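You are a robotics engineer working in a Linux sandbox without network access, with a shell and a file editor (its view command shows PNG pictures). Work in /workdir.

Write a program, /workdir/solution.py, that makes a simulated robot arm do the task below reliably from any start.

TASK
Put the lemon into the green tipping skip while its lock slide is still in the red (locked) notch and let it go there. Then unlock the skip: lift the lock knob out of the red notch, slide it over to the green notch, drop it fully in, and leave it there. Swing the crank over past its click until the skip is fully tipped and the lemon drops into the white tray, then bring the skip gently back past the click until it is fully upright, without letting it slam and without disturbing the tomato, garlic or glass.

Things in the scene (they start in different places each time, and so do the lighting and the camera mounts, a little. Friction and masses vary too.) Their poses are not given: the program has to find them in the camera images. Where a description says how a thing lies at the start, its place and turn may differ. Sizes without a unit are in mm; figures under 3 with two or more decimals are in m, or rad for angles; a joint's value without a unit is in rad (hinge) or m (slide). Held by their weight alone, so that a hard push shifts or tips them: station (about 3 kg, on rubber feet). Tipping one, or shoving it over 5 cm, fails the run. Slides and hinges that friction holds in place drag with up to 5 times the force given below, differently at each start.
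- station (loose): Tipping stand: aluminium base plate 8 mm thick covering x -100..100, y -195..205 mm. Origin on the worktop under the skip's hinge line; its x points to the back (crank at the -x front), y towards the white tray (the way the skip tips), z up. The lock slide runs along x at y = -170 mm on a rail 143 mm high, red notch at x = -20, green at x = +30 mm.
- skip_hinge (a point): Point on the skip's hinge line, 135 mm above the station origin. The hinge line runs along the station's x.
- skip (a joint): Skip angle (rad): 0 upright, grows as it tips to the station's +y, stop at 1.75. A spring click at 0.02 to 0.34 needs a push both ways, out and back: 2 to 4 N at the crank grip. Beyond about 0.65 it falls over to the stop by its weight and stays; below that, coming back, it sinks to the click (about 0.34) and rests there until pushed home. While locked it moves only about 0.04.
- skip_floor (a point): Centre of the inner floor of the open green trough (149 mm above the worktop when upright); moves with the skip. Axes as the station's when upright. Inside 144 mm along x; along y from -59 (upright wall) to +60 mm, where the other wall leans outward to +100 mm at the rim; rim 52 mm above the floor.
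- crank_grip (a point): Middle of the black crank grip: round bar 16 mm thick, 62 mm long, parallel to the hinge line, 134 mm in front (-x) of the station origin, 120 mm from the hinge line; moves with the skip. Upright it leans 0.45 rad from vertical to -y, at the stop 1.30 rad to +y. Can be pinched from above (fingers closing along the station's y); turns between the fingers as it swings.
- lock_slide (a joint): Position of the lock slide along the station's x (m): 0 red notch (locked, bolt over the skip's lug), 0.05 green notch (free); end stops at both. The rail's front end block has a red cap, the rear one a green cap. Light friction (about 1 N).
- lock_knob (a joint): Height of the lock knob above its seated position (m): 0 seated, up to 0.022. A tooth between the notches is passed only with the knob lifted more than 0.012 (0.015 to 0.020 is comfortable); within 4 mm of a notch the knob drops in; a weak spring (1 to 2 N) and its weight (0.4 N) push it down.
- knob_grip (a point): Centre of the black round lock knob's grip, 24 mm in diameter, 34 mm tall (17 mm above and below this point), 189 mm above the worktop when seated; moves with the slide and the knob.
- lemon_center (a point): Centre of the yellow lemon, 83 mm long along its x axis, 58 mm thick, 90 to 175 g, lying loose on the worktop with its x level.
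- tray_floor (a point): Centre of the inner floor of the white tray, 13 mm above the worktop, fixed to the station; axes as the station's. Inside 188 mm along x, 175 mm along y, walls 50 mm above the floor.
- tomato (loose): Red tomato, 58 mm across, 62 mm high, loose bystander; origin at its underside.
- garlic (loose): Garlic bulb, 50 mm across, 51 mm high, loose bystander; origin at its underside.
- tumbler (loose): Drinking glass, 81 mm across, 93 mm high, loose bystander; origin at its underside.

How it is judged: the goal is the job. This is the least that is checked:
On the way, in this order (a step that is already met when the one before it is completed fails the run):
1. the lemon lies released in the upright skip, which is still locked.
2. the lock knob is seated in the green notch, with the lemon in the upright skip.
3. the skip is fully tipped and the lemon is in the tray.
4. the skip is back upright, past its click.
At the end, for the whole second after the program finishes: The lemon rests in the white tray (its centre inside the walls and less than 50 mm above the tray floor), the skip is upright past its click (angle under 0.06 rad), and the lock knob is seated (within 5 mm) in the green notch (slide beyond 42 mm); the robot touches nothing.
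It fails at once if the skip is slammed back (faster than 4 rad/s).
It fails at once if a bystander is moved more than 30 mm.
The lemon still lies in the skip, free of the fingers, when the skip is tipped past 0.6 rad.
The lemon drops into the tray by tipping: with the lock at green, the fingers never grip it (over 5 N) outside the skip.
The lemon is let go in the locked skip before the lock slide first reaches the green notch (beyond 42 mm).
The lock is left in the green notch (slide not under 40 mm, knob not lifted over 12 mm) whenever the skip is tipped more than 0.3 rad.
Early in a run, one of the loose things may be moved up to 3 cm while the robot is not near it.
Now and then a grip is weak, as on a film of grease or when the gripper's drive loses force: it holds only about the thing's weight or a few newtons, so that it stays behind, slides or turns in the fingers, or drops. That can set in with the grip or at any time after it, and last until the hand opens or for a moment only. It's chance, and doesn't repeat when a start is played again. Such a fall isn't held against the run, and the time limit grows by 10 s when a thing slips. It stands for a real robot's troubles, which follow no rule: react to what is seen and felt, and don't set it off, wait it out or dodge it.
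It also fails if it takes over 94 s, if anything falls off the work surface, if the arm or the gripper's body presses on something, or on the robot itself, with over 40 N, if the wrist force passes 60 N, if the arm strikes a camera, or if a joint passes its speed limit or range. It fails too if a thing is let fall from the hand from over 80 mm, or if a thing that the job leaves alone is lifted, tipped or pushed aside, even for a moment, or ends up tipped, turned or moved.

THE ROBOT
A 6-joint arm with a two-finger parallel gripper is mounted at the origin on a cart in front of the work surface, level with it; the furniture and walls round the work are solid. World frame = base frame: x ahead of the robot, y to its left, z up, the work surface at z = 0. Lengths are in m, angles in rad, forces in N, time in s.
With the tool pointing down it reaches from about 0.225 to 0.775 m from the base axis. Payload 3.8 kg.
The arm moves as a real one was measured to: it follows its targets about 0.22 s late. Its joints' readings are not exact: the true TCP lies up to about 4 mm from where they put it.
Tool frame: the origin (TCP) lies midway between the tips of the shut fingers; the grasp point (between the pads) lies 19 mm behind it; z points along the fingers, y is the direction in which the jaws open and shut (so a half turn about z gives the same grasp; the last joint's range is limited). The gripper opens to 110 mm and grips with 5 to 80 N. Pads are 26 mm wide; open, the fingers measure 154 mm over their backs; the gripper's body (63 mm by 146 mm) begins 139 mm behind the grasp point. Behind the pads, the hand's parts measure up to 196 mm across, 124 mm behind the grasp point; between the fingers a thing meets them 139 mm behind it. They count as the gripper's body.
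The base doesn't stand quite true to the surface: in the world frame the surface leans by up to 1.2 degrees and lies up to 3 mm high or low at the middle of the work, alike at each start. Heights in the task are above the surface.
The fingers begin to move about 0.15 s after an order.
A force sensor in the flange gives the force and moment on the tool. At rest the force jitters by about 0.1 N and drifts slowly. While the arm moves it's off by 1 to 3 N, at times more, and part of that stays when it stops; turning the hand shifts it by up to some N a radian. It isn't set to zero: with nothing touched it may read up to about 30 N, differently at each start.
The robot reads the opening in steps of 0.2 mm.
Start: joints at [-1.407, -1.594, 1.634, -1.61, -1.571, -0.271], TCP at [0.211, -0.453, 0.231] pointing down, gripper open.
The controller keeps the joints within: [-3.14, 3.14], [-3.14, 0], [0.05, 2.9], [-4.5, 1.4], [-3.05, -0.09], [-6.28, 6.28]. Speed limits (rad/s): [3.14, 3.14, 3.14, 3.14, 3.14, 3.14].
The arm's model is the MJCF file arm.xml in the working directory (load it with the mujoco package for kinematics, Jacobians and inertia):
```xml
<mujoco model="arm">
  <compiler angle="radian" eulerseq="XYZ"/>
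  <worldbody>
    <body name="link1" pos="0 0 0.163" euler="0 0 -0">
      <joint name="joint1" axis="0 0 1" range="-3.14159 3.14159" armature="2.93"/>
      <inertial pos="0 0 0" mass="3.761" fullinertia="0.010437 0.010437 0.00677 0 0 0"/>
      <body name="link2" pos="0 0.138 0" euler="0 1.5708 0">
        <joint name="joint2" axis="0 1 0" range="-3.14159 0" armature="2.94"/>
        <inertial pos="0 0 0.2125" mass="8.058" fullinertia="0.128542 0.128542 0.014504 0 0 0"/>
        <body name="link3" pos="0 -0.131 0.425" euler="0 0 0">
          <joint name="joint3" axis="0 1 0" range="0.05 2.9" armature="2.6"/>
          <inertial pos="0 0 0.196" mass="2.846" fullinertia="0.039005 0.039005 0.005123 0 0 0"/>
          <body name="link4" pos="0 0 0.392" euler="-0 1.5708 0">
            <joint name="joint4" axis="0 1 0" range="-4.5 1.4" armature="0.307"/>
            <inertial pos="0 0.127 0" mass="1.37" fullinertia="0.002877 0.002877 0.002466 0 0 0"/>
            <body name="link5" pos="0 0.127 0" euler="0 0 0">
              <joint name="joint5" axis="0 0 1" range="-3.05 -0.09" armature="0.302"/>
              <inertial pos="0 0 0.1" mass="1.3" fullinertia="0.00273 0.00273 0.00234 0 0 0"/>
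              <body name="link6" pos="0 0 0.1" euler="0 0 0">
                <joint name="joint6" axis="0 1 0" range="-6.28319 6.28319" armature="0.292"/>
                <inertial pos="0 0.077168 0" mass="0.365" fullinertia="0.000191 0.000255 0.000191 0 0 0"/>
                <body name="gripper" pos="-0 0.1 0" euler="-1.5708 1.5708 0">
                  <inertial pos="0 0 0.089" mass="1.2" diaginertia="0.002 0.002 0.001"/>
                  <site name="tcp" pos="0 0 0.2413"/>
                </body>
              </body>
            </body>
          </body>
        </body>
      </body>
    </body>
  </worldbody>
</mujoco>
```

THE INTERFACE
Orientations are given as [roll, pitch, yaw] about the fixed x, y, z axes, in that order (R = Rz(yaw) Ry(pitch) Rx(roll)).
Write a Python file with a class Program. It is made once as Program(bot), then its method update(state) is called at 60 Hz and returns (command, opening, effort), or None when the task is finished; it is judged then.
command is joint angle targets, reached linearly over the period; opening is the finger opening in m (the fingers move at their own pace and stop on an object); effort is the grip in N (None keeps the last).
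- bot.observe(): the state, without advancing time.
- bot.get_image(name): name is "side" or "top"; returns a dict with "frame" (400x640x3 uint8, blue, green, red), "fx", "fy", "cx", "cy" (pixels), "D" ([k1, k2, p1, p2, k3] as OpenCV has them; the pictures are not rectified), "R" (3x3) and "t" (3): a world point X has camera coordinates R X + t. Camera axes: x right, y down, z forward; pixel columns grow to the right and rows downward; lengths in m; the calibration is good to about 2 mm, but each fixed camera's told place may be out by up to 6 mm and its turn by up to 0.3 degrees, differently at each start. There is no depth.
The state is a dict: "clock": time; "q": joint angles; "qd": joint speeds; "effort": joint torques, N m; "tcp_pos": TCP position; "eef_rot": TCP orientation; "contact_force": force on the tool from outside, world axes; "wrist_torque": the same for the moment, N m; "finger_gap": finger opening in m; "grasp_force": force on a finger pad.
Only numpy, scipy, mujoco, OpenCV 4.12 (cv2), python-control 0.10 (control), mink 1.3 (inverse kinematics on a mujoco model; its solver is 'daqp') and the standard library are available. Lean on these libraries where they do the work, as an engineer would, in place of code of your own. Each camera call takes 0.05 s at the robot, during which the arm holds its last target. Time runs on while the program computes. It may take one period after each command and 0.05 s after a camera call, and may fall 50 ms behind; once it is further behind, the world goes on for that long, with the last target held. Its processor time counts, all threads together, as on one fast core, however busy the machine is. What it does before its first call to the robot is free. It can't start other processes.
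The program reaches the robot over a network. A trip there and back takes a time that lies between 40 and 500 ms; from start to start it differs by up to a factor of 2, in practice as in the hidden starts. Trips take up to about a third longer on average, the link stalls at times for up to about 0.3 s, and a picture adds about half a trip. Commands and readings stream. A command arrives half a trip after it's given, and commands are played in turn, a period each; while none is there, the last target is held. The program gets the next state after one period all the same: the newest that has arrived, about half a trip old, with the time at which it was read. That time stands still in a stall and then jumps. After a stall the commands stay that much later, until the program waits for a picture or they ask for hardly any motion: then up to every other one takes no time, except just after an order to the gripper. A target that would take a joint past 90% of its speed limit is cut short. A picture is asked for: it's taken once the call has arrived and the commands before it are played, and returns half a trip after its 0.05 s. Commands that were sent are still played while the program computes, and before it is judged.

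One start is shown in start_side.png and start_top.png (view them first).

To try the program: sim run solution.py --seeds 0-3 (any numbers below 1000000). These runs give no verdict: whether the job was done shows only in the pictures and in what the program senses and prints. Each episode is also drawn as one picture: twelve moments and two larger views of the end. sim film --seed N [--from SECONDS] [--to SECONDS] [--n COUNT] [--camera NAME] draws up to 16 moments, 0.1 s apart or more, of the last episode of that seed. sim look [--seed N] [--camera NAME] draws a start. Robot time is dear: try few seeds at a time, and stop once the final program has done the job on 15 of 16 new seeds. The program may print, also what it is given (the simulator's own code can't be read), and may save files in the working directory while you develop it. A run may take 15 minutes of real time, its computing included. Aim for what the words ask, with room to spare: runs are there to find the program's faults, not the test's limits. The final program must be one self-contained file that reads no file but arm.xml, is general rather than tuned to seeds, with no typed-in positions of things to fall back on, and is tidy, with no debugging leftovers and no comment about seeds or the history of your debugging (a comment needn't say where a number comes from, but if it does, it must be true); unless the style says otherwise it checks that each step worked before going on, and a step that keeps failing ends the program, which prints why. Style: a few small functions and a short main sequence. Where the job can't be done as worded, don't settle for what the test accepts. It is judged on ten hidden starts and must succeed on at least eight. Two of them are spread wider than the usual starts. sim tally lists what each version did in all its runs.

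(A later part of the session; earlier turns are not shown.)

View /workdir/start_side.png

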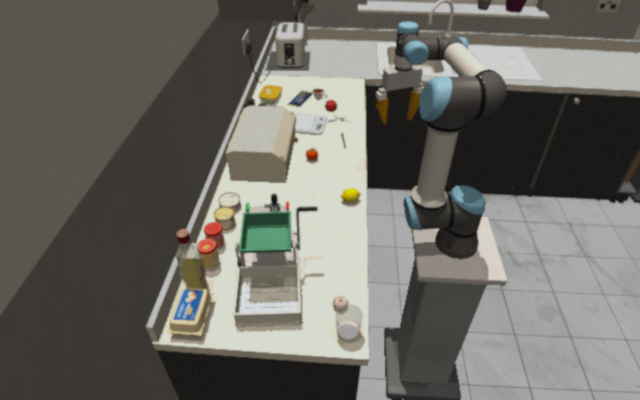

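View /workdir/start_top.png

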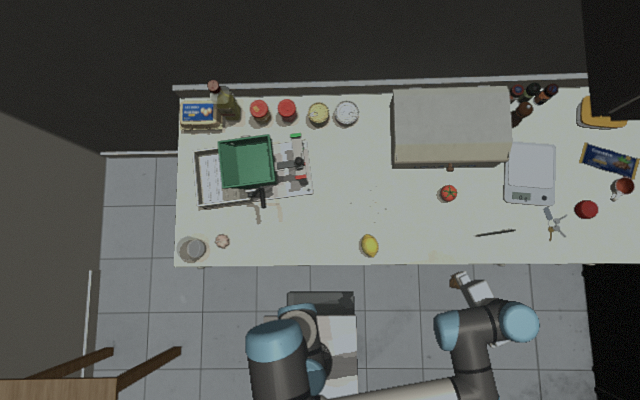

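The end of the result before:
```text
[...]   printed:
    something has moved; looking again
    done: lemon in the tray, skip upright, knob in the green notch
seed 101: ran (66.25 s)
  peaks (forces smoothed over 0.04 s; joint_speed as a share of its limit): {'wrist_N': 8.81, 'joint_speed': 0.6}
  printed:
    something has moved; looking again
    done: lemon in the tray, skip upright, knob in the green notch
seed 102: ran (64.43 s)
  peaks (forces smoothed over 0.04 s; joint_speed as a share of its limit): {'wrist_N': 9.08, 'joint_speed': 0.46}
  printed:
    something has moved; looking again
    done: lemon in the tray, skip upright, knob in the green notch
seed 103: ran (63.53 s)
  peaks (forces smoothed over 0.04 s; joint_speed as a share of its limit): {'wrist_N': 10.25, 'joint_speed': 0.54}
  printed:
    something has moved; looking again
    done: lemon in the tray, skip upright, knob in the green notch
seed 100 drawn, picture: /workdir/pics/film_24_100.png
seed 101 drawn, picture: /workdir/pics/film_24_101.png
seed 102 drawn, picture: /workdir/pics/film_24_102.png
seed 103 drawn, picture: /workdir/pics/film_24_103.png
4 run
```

```bash
cd /workdir; sim run solution.py --seeds 104-109 | grep -v drawn
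```

```text
seed 104: ran (65.35 s, 0.05 s of it while the program computed)
  peaks (forces smoothed over 0.04 s; joint_speed as a share of its limit): {'wrist_N': 11.86, 'joint_speed': 0.51}
  printed:
    something has moved; looking again
    done: lemon in the tray, skip upright, knob in the green notch
seed 105: ran (62.12 s)
  peaks (forces smoothed over 0.04 s; joint_speed as a share of its limit): {'wrist_N': 8.77, 'joint_speed': 0.46}
  printed:
    something has moved; looking again
    done: lemon in the tray, skip upright, knob in the green notch
seed 106: ran (59.49 s, 0.05 s of it while the program computed)
  peaks (forces smoothed over 0.04 s; joint_speed as a share of its limit): {'wrist_N': 8.48, 'joint_speed': 0.56}
  printed:
    done: lemon in the tray, skip upright, knob in the green notch
seed 107: ran (63.58 s)
  peaks (forces smoothed over 0.04 s; joint_speed as a share of its limit): {'wrist_N': 8.43, 'joint_speed': 0.57}
  printed:
    something has moved; looking again
    done: lemon in the tray, skip upright, knob in the green notch
seed 108: ran (64.94 s)
  peaks (forces smoothed over 0.04 s; joint_speed as a share of its limit): {'wrist_N': 8.26, 'joint_speed': 0.55}
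  printed:
    something has moved; looking again
    done: lemon in the tray, skip upright, knob in the green notch
seed 109: ran (65.03 s)
  peaks (forces smoothed over 0.04 s; joint_speed as a share of its limit): {'wrist_N': 8.78, 'joint_speed': 0.56}
  printed:
    something has moved; looking again
    done: lemon in the tray, skip upright, knob in the green notch
6 run
```

```bash
cd /workdir; sim run solution.py --seeds 110-115 | grep -v drawn; sim tally; python - <<'E'
import cv2,glob,numpy as np
T=[]
for s in range(100,116):
    a=cv2.imread(sorted(glob.glob(f'pics/film_*_{s}.png'))[-1]); t=np.hstack([a[760:990,110:400],a[790:1080,750:940][30:260]]).copy()
    cv2.putText(t,str(s),(2,14),0,.5,(0,255,255));T.append(t)
cv2.imwrite('dev/v.png',cv2.resize(np.vstack([np.hstack(T[i:i+4]) for i in range(0,16,4)]),None,fx=1.15,fy=1.15,interpolation=cv2.INTER_CUBIC))
E
```

View /workdir/dev/v.png

```text
seed 110: ran (75.29 s)
  peaks (forces smoothed over 0.04 s; joint_speed as a share of its limit): {'wrist_N': 9.3, 'joint_speed': 0.46}
  printed:
    something has moved; looking again
    the lemon is not in the hand
    done: lemon in the tray, skip upright, knob in the green notch
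seed 111: ran (65.94 s)
  peaks (forces smoothed over 0.04 s; joint_speed as a share of its limit): {'wrist_N': 10.14, 'joint_speed': 0.47}
  printed:
    something has moved; looking again
    done: lemon in the tray, skip upright, knob in the green notch
seed 112: ran (63.23 s)
  peaks (forces smoothed over 0.04 s; joint_speed as a share of its limit): {'wrist_N': 8.04, 'joint_speed': 0.53}
  printed:
    something has moved; looking again
    done: lemon in the tray, skip upright, knob in the green notch
seed 113: ran (70.45 s)
  peaks (forces smoothed over 0.04 s; joint_speed as a share of its limit): {'wrist_N': 8.76, 'joint_speed': 0.52}
  printed:
    the lemon is not in the hand
    done: lemon in the tray, skip upright, knob in the green notch
seed 114: ran (63.92 s, 0.05 s of it while the program computed)
  peaks (forces smoothed over 0.04 s; joint_speed as a share of its limit): {'wrist_N': 7.63, 'joint_speed': 0.56}
  printed:
    something has moved; looking again
    done: lemon in the tray, skip upright, knob in the green notch
seed 115: ran (65.03 s)
  peaks (forces smoothed over 0.04 s; joint_speed as a share of its limit): {'wrist_N': 11.11, 'joint_speed': 0.51}
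  printed:
    something has moved; looking again
    done: lemon in the tray, skip upright, knob in the green notch
6 run
version 1, dev/cap.py: 10 runs, on seeds 0-2,6,11,16-17,20,23,25; peak wrist force 0 N, highest fall 0 mm, largest shift of a thing to be left alone 0 mm
version 2, dev/touch.py: 1 runs, on seeds 20; peak wrist force 47 N, highest fall 0 mm, largest shift of a thing to be left alone 0 mm
version 3, dev/wrap.py: 1 runs, on seeds 0; peak wrist force 19 N, highest fall 18 mm, largest shift of a thing to be left alone 0 mm
version 4, dev/wrap.py: 5 runs, on seeds 1-2,11,16,23; peak wrist force 16 N, highest fall 94 mm, largest shift of a thing to be left alone 0 mm
version 5, dev/inj_AB.py: 1 runs, on seeds 3; peak wrist force 51 N, highest fall 85 mm, largest shift of a thing to be left alone 0 mm
version 6, dev/inj_CD.py: 1 runs, on seeds 4; peak wrist force 9 N, highest fall 89 mm, largest shift of a thing to be left alone 0 mm
version 7, dev/inj_AE.py: 1 runs, on seeds 5; peak wrist force 12 N, highest fall 85 mm, largest shift of a thing to be left alone 0 mm
version 8, solution.py as it stands: 16 runs, on seeds 100-115; peak wrist force 12 N, highest fall 99 mm, largest shift of a thing to be left alone 0 mm
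```

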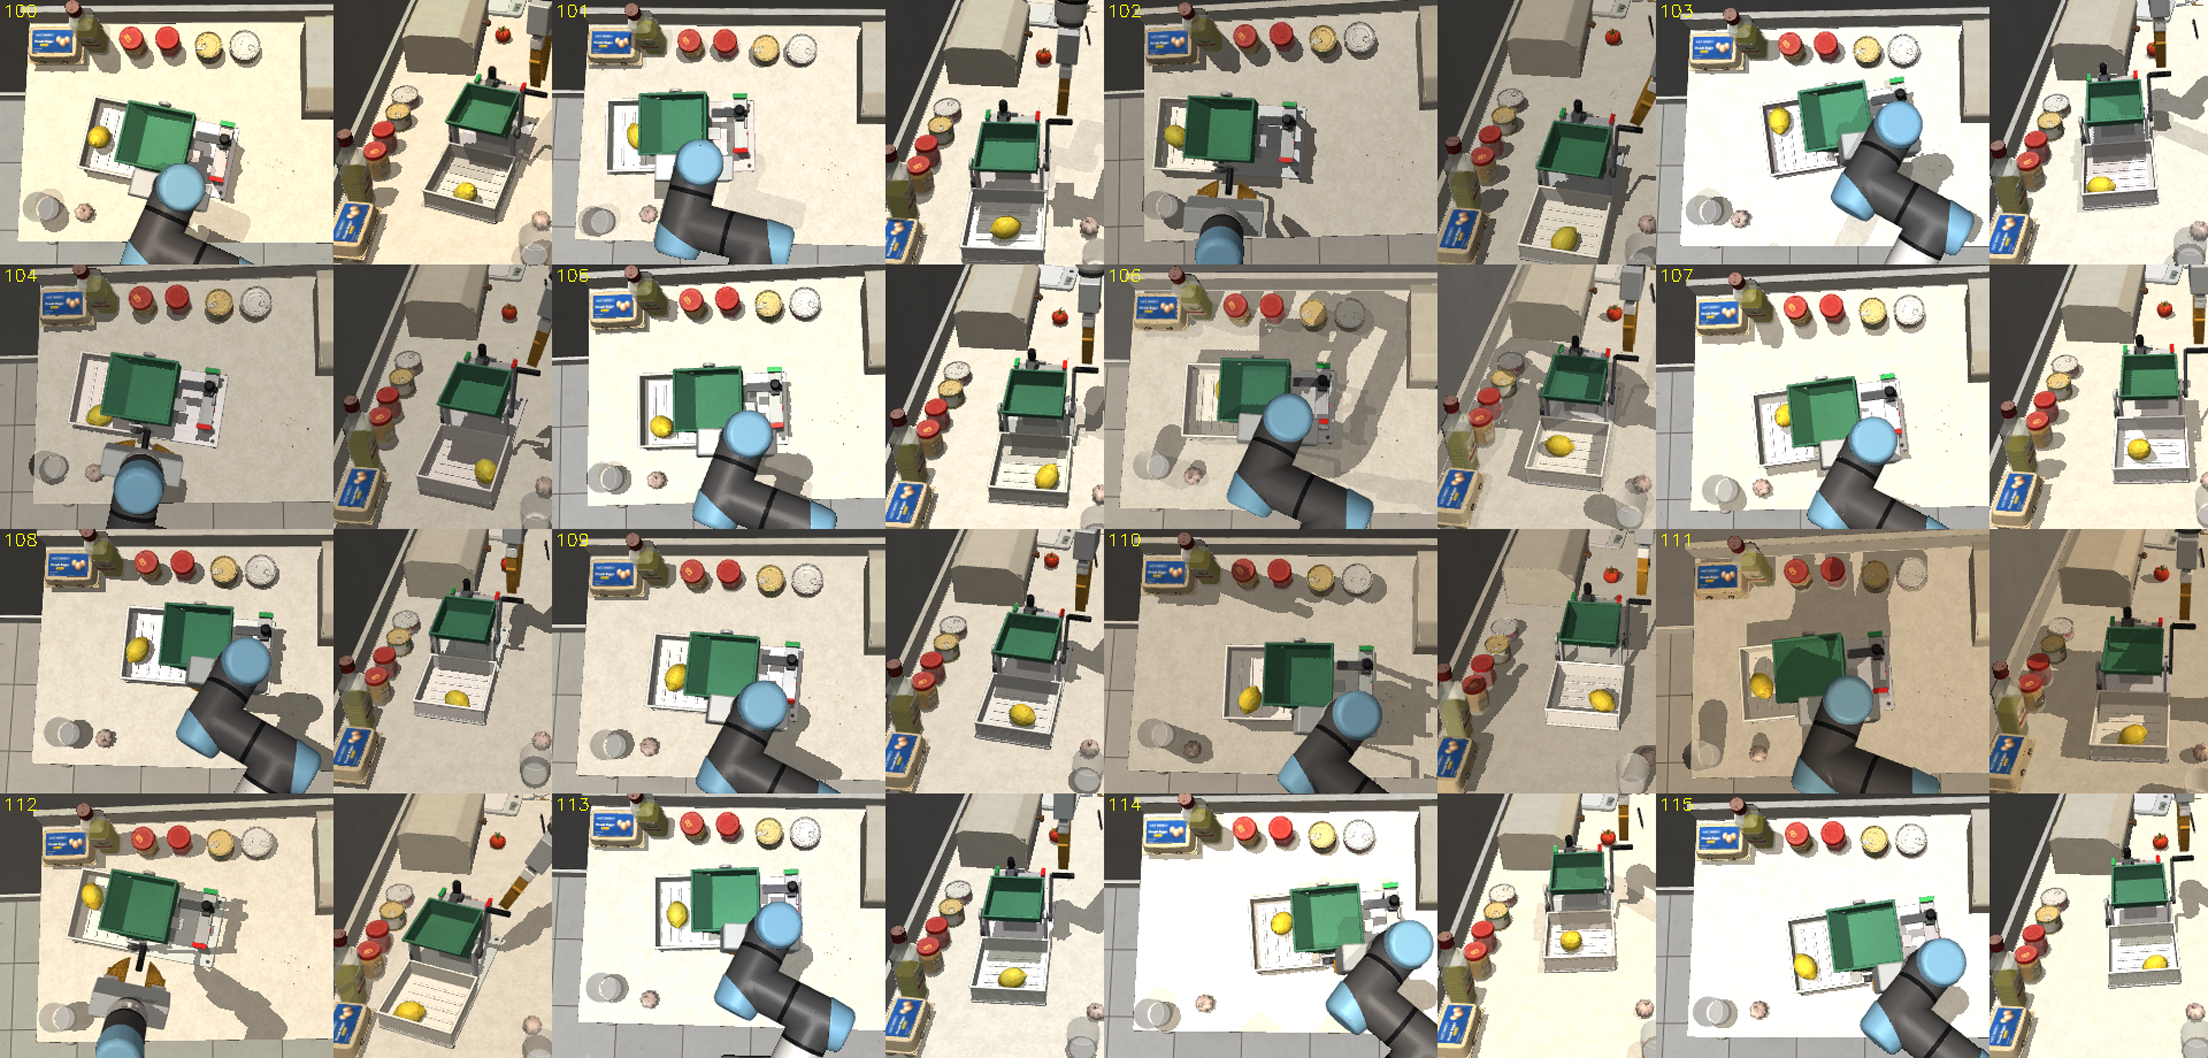

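```bash
cd /workdir; f(){ sim film --seed $1 --from $2 --to $3 --n $4 --camera side | awk '/picture/{print $2}'; }; cp $(f 110 12.5 18.5 16) dev/a.png; cp $(f 113 6.5 12.5 16) dev/b.png; cp $(f 101 21.5 26 16) dev/c.png; cp $(f 101 49 52 16) dev/d.png; python -c "
import cv2
for n in 'abcd': print(cv2.imread(f'dev/{n}.png').shape)"
```

View /workdir/dev/a.png

```text
(900, 1200, 3)
(900, 1200, 3)
(900, 1200, 3)
(900, 1200, 3)
```

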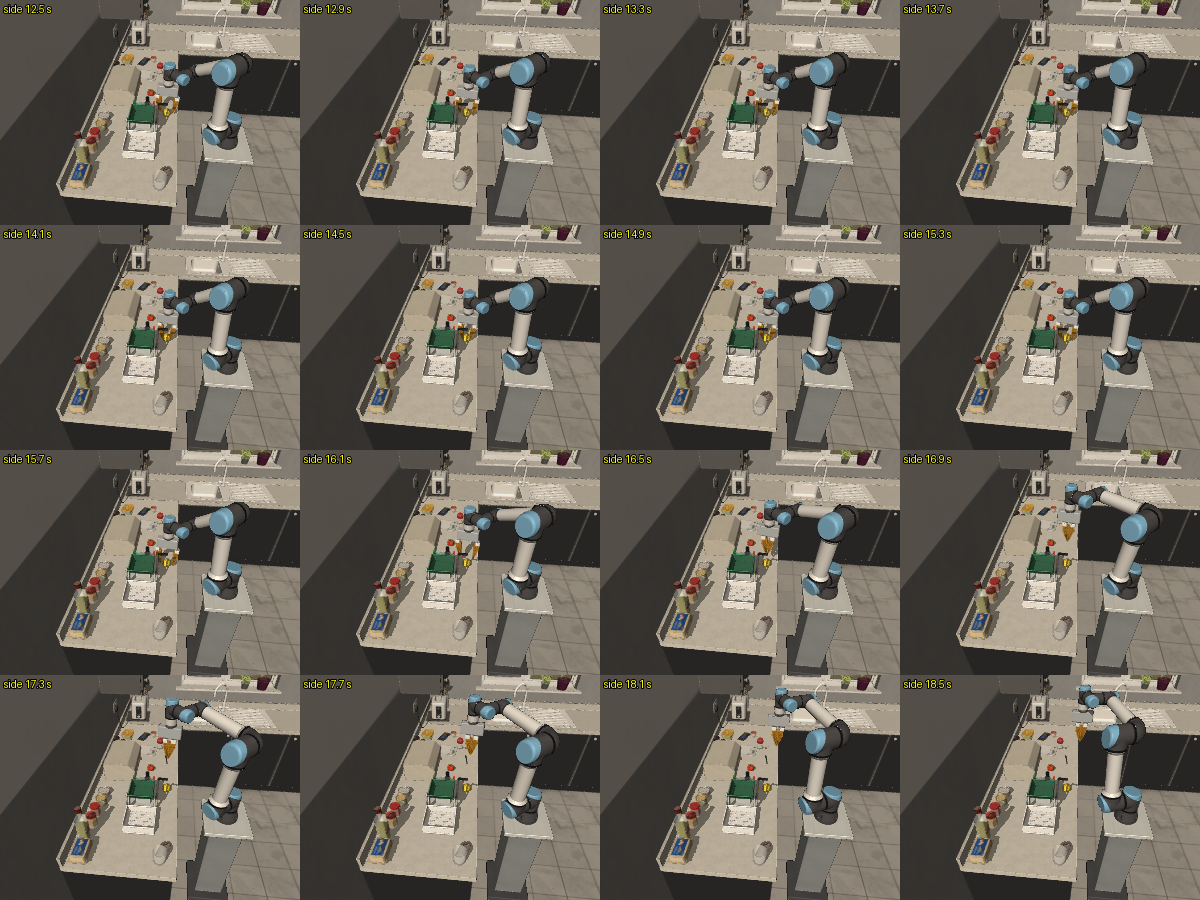

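```bash
cd /workdir; python - <<'E'
import cv2,numpy as np
R=[]
for n in 'bcd':
    a=cv2.imread(f'dev/{n}.png'); t=[a[r*225+70:r*225+165,c*300+110:c*300+190] for r in range(4) for c in range(4)]
    R+= [np.hstack(t[:8]),np.hstack(t[8:])]
cv2.imwrite('dev/v.png',cv2.resize(np.vstack(R),None,fx=2.8,fy=2.8,interpolation=cv2.INTER_CUBIC))
E
grep -v 'insist(unlock\|insist(empty_skip\|print("done' solution.py > dev/load_only.py; sim run dev/load_only.py --seeds 106 | grep -v drawn; sim tally | tail -2
```

View /workdir/dev/v.png

```text
seed 106: ran (22.52 s)
  peaks (forces smoothed over 0.04 s; joint_speed as a share of its limit): {'wrist_N': 2.46, 'joint_speed': 0.56}
1 run
version 8, solution.py as it stands: 16 runs, on seeds 100-115; peak wrist force 12 N, highest fall 99 mm, largest shift of a thing to be left alone 0 mm
version 9, dev/load_only.py: 1 runs, on seeds 106; peak wrist force 2 N, highest fall 0 mm, largest shift of a thing to be left alone 0 mm
```

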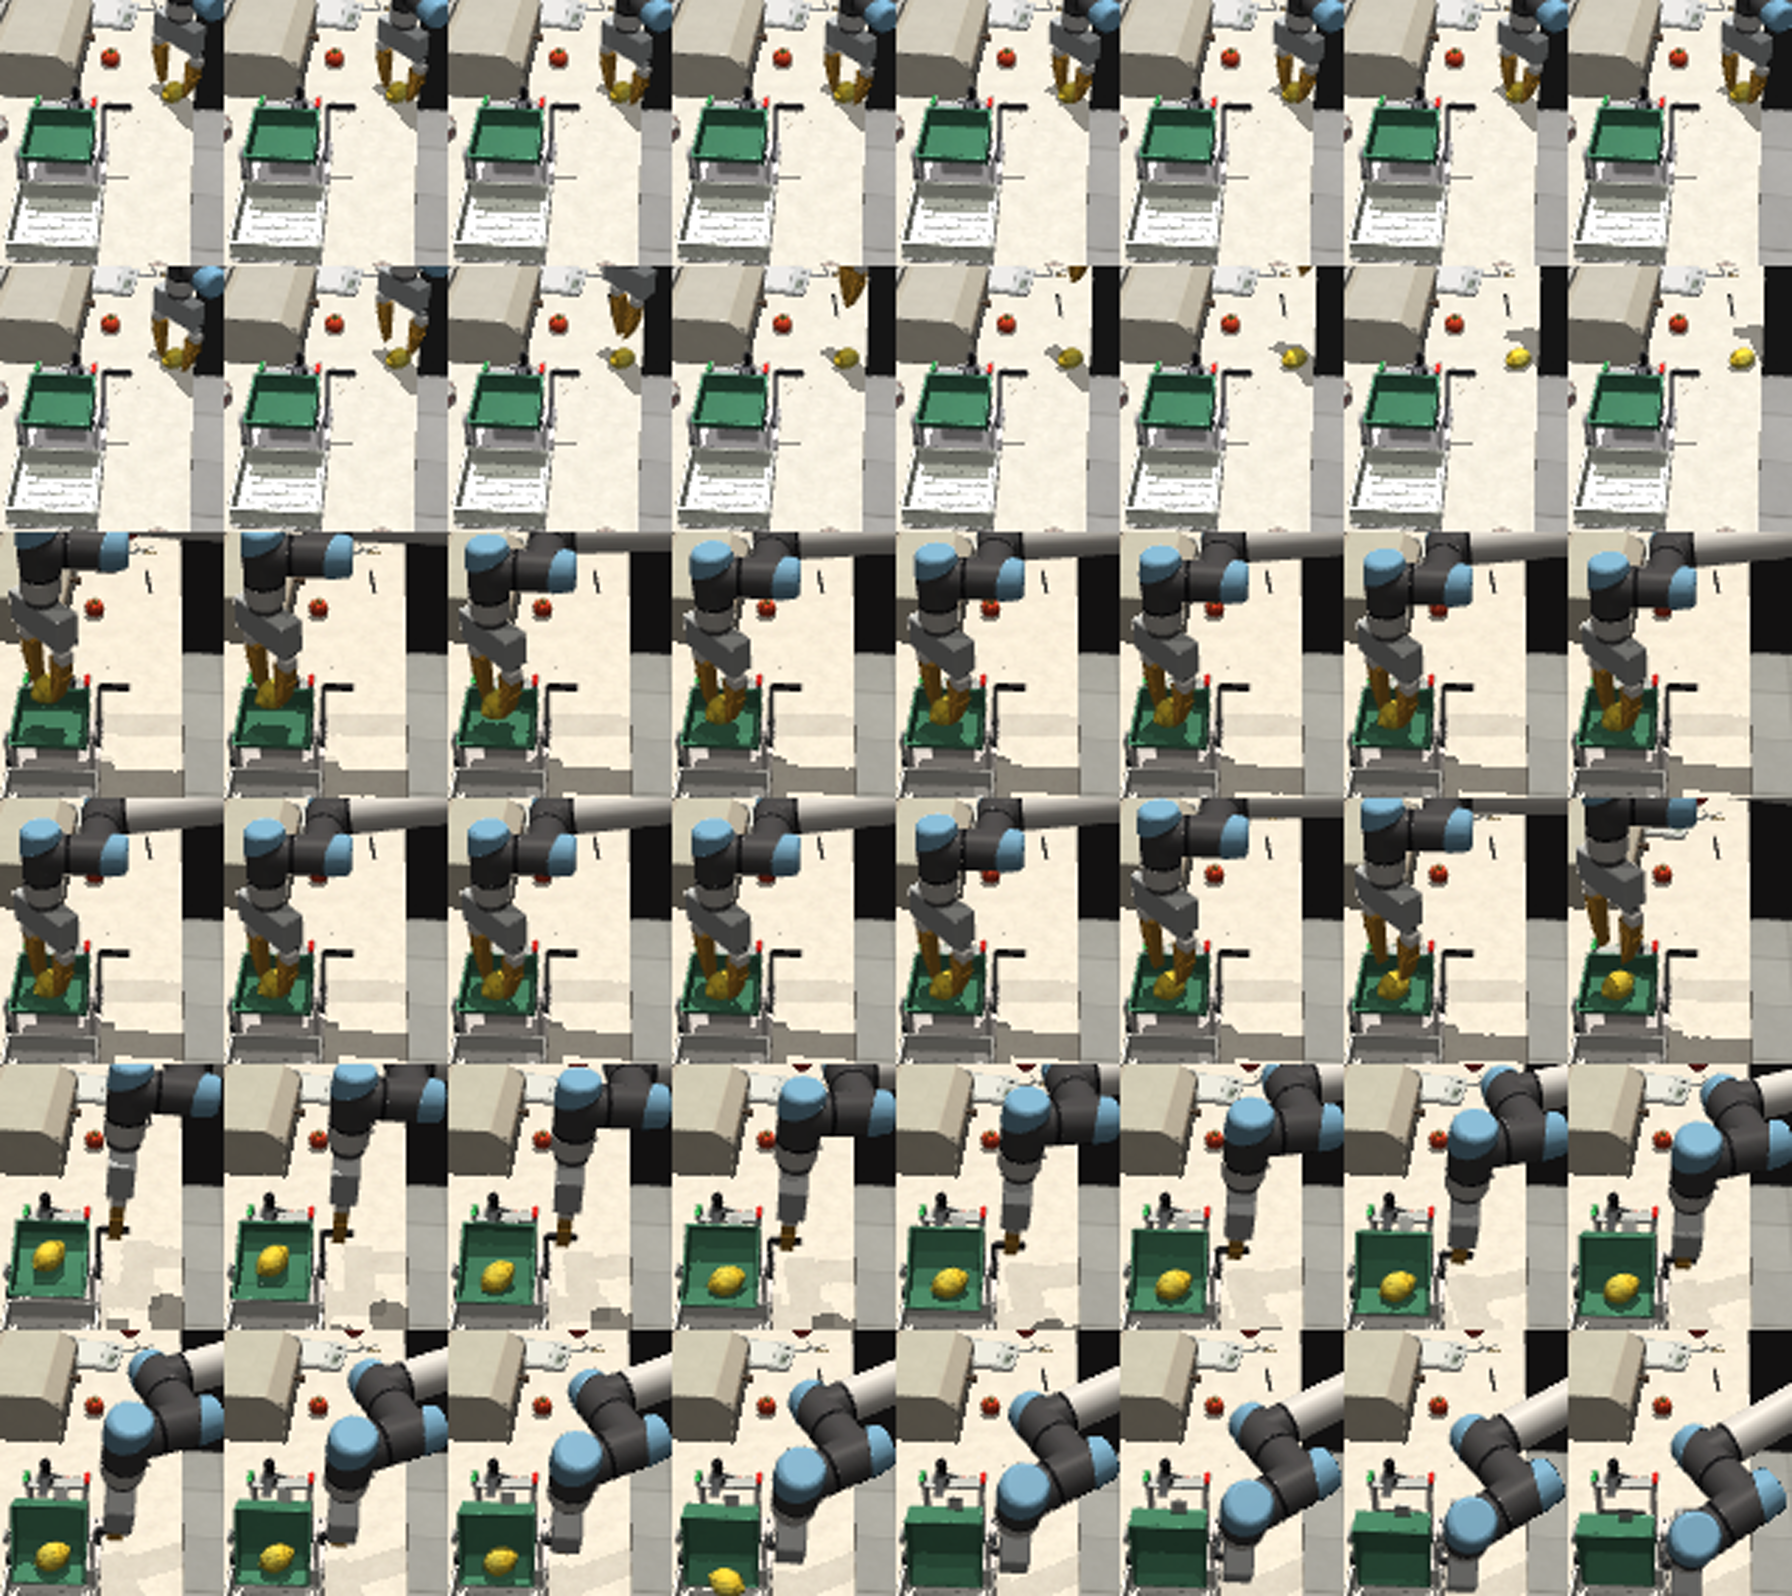

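```bash
cd /workdir; cp solution.py dev/tested.py; sed -i "s/^# The station, in its own frame\. .*/# The station, in its own frame./" solution.py; diff dev/tested.py solution.py; python -c "
import ast;print('same code:',ast.dump(ast.parse(open('solution.py').read()))==ast.dump(ast.parse(open('dev/tested.py').read())))"; grep -n "open(\|seed\|xml" solution.py; grep -n '#' solution.py | grep -v -- '-----'
```

```text
35c35
< # The station, in its own frame. FLOOR's y, TRAY's y and the cap are measured from pictures.
---
> # The station, in its own frame.
same code: True
382:        self.ik = mink.Configuration(mujoco.MjModel.from_xml_path("arm.xml"))
20:# The worktop in the robot's base frame, measured by touch.
24:# The hand. Its position is that of the grasp point.
26:TOUCH, LIGHT, MEDIUM, FIRM = 5, 8, 14, 25  # grips, N
31:WRIST_BEHIND, WRIST_REACH = 0.322, 0.76  # grasp point to wrist; easy reach from shoulder to wrist
33:LOOK_POS = np.array([0.33, -0.47, TRAVEL_Z])  # hides nothing; the side camera sees the fingers
35:# The station, in its own frame.
45:KNOB_GAP, CRANK_GAP = 0.0224, 0.014  # finger gaps on these parts; the pads give a little
46:HOME, AT_CLICK, NEAR_STOP, STOP = 0.005, 0.38, 1.69, 1.75  # skip angles
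129:    # Far out the hand leans towards the robot, away from whatever stands behind the lemon.
334:        self.station = self.side_station = None  # best estimate; as the side camera sees it
335:        self.felt = np.zeros(3)  # correction to the estimate, from touching the knob
336:        self.locked_knob = None  # find_knob's reading for the red notch
533:        yield from arm.move(pos + 0.022 * back, speed=0.2)  # it may hang low in the fingers
557:    rot = min(diagonals, key=lambda r: (r * arm.rot.inv()).magnitude())  # most room for the fingers
565:        arm.effort = LIGHT  # should it touch down early, it slides up in the fingers
606:    lift = 0.012 if lift >= 0.007 else 0.0  # let go between the notches, it rests on the tooth
684:    return scene.angle() > STOP - 0.12  # let go this far over, it has fallen on to the stop
```

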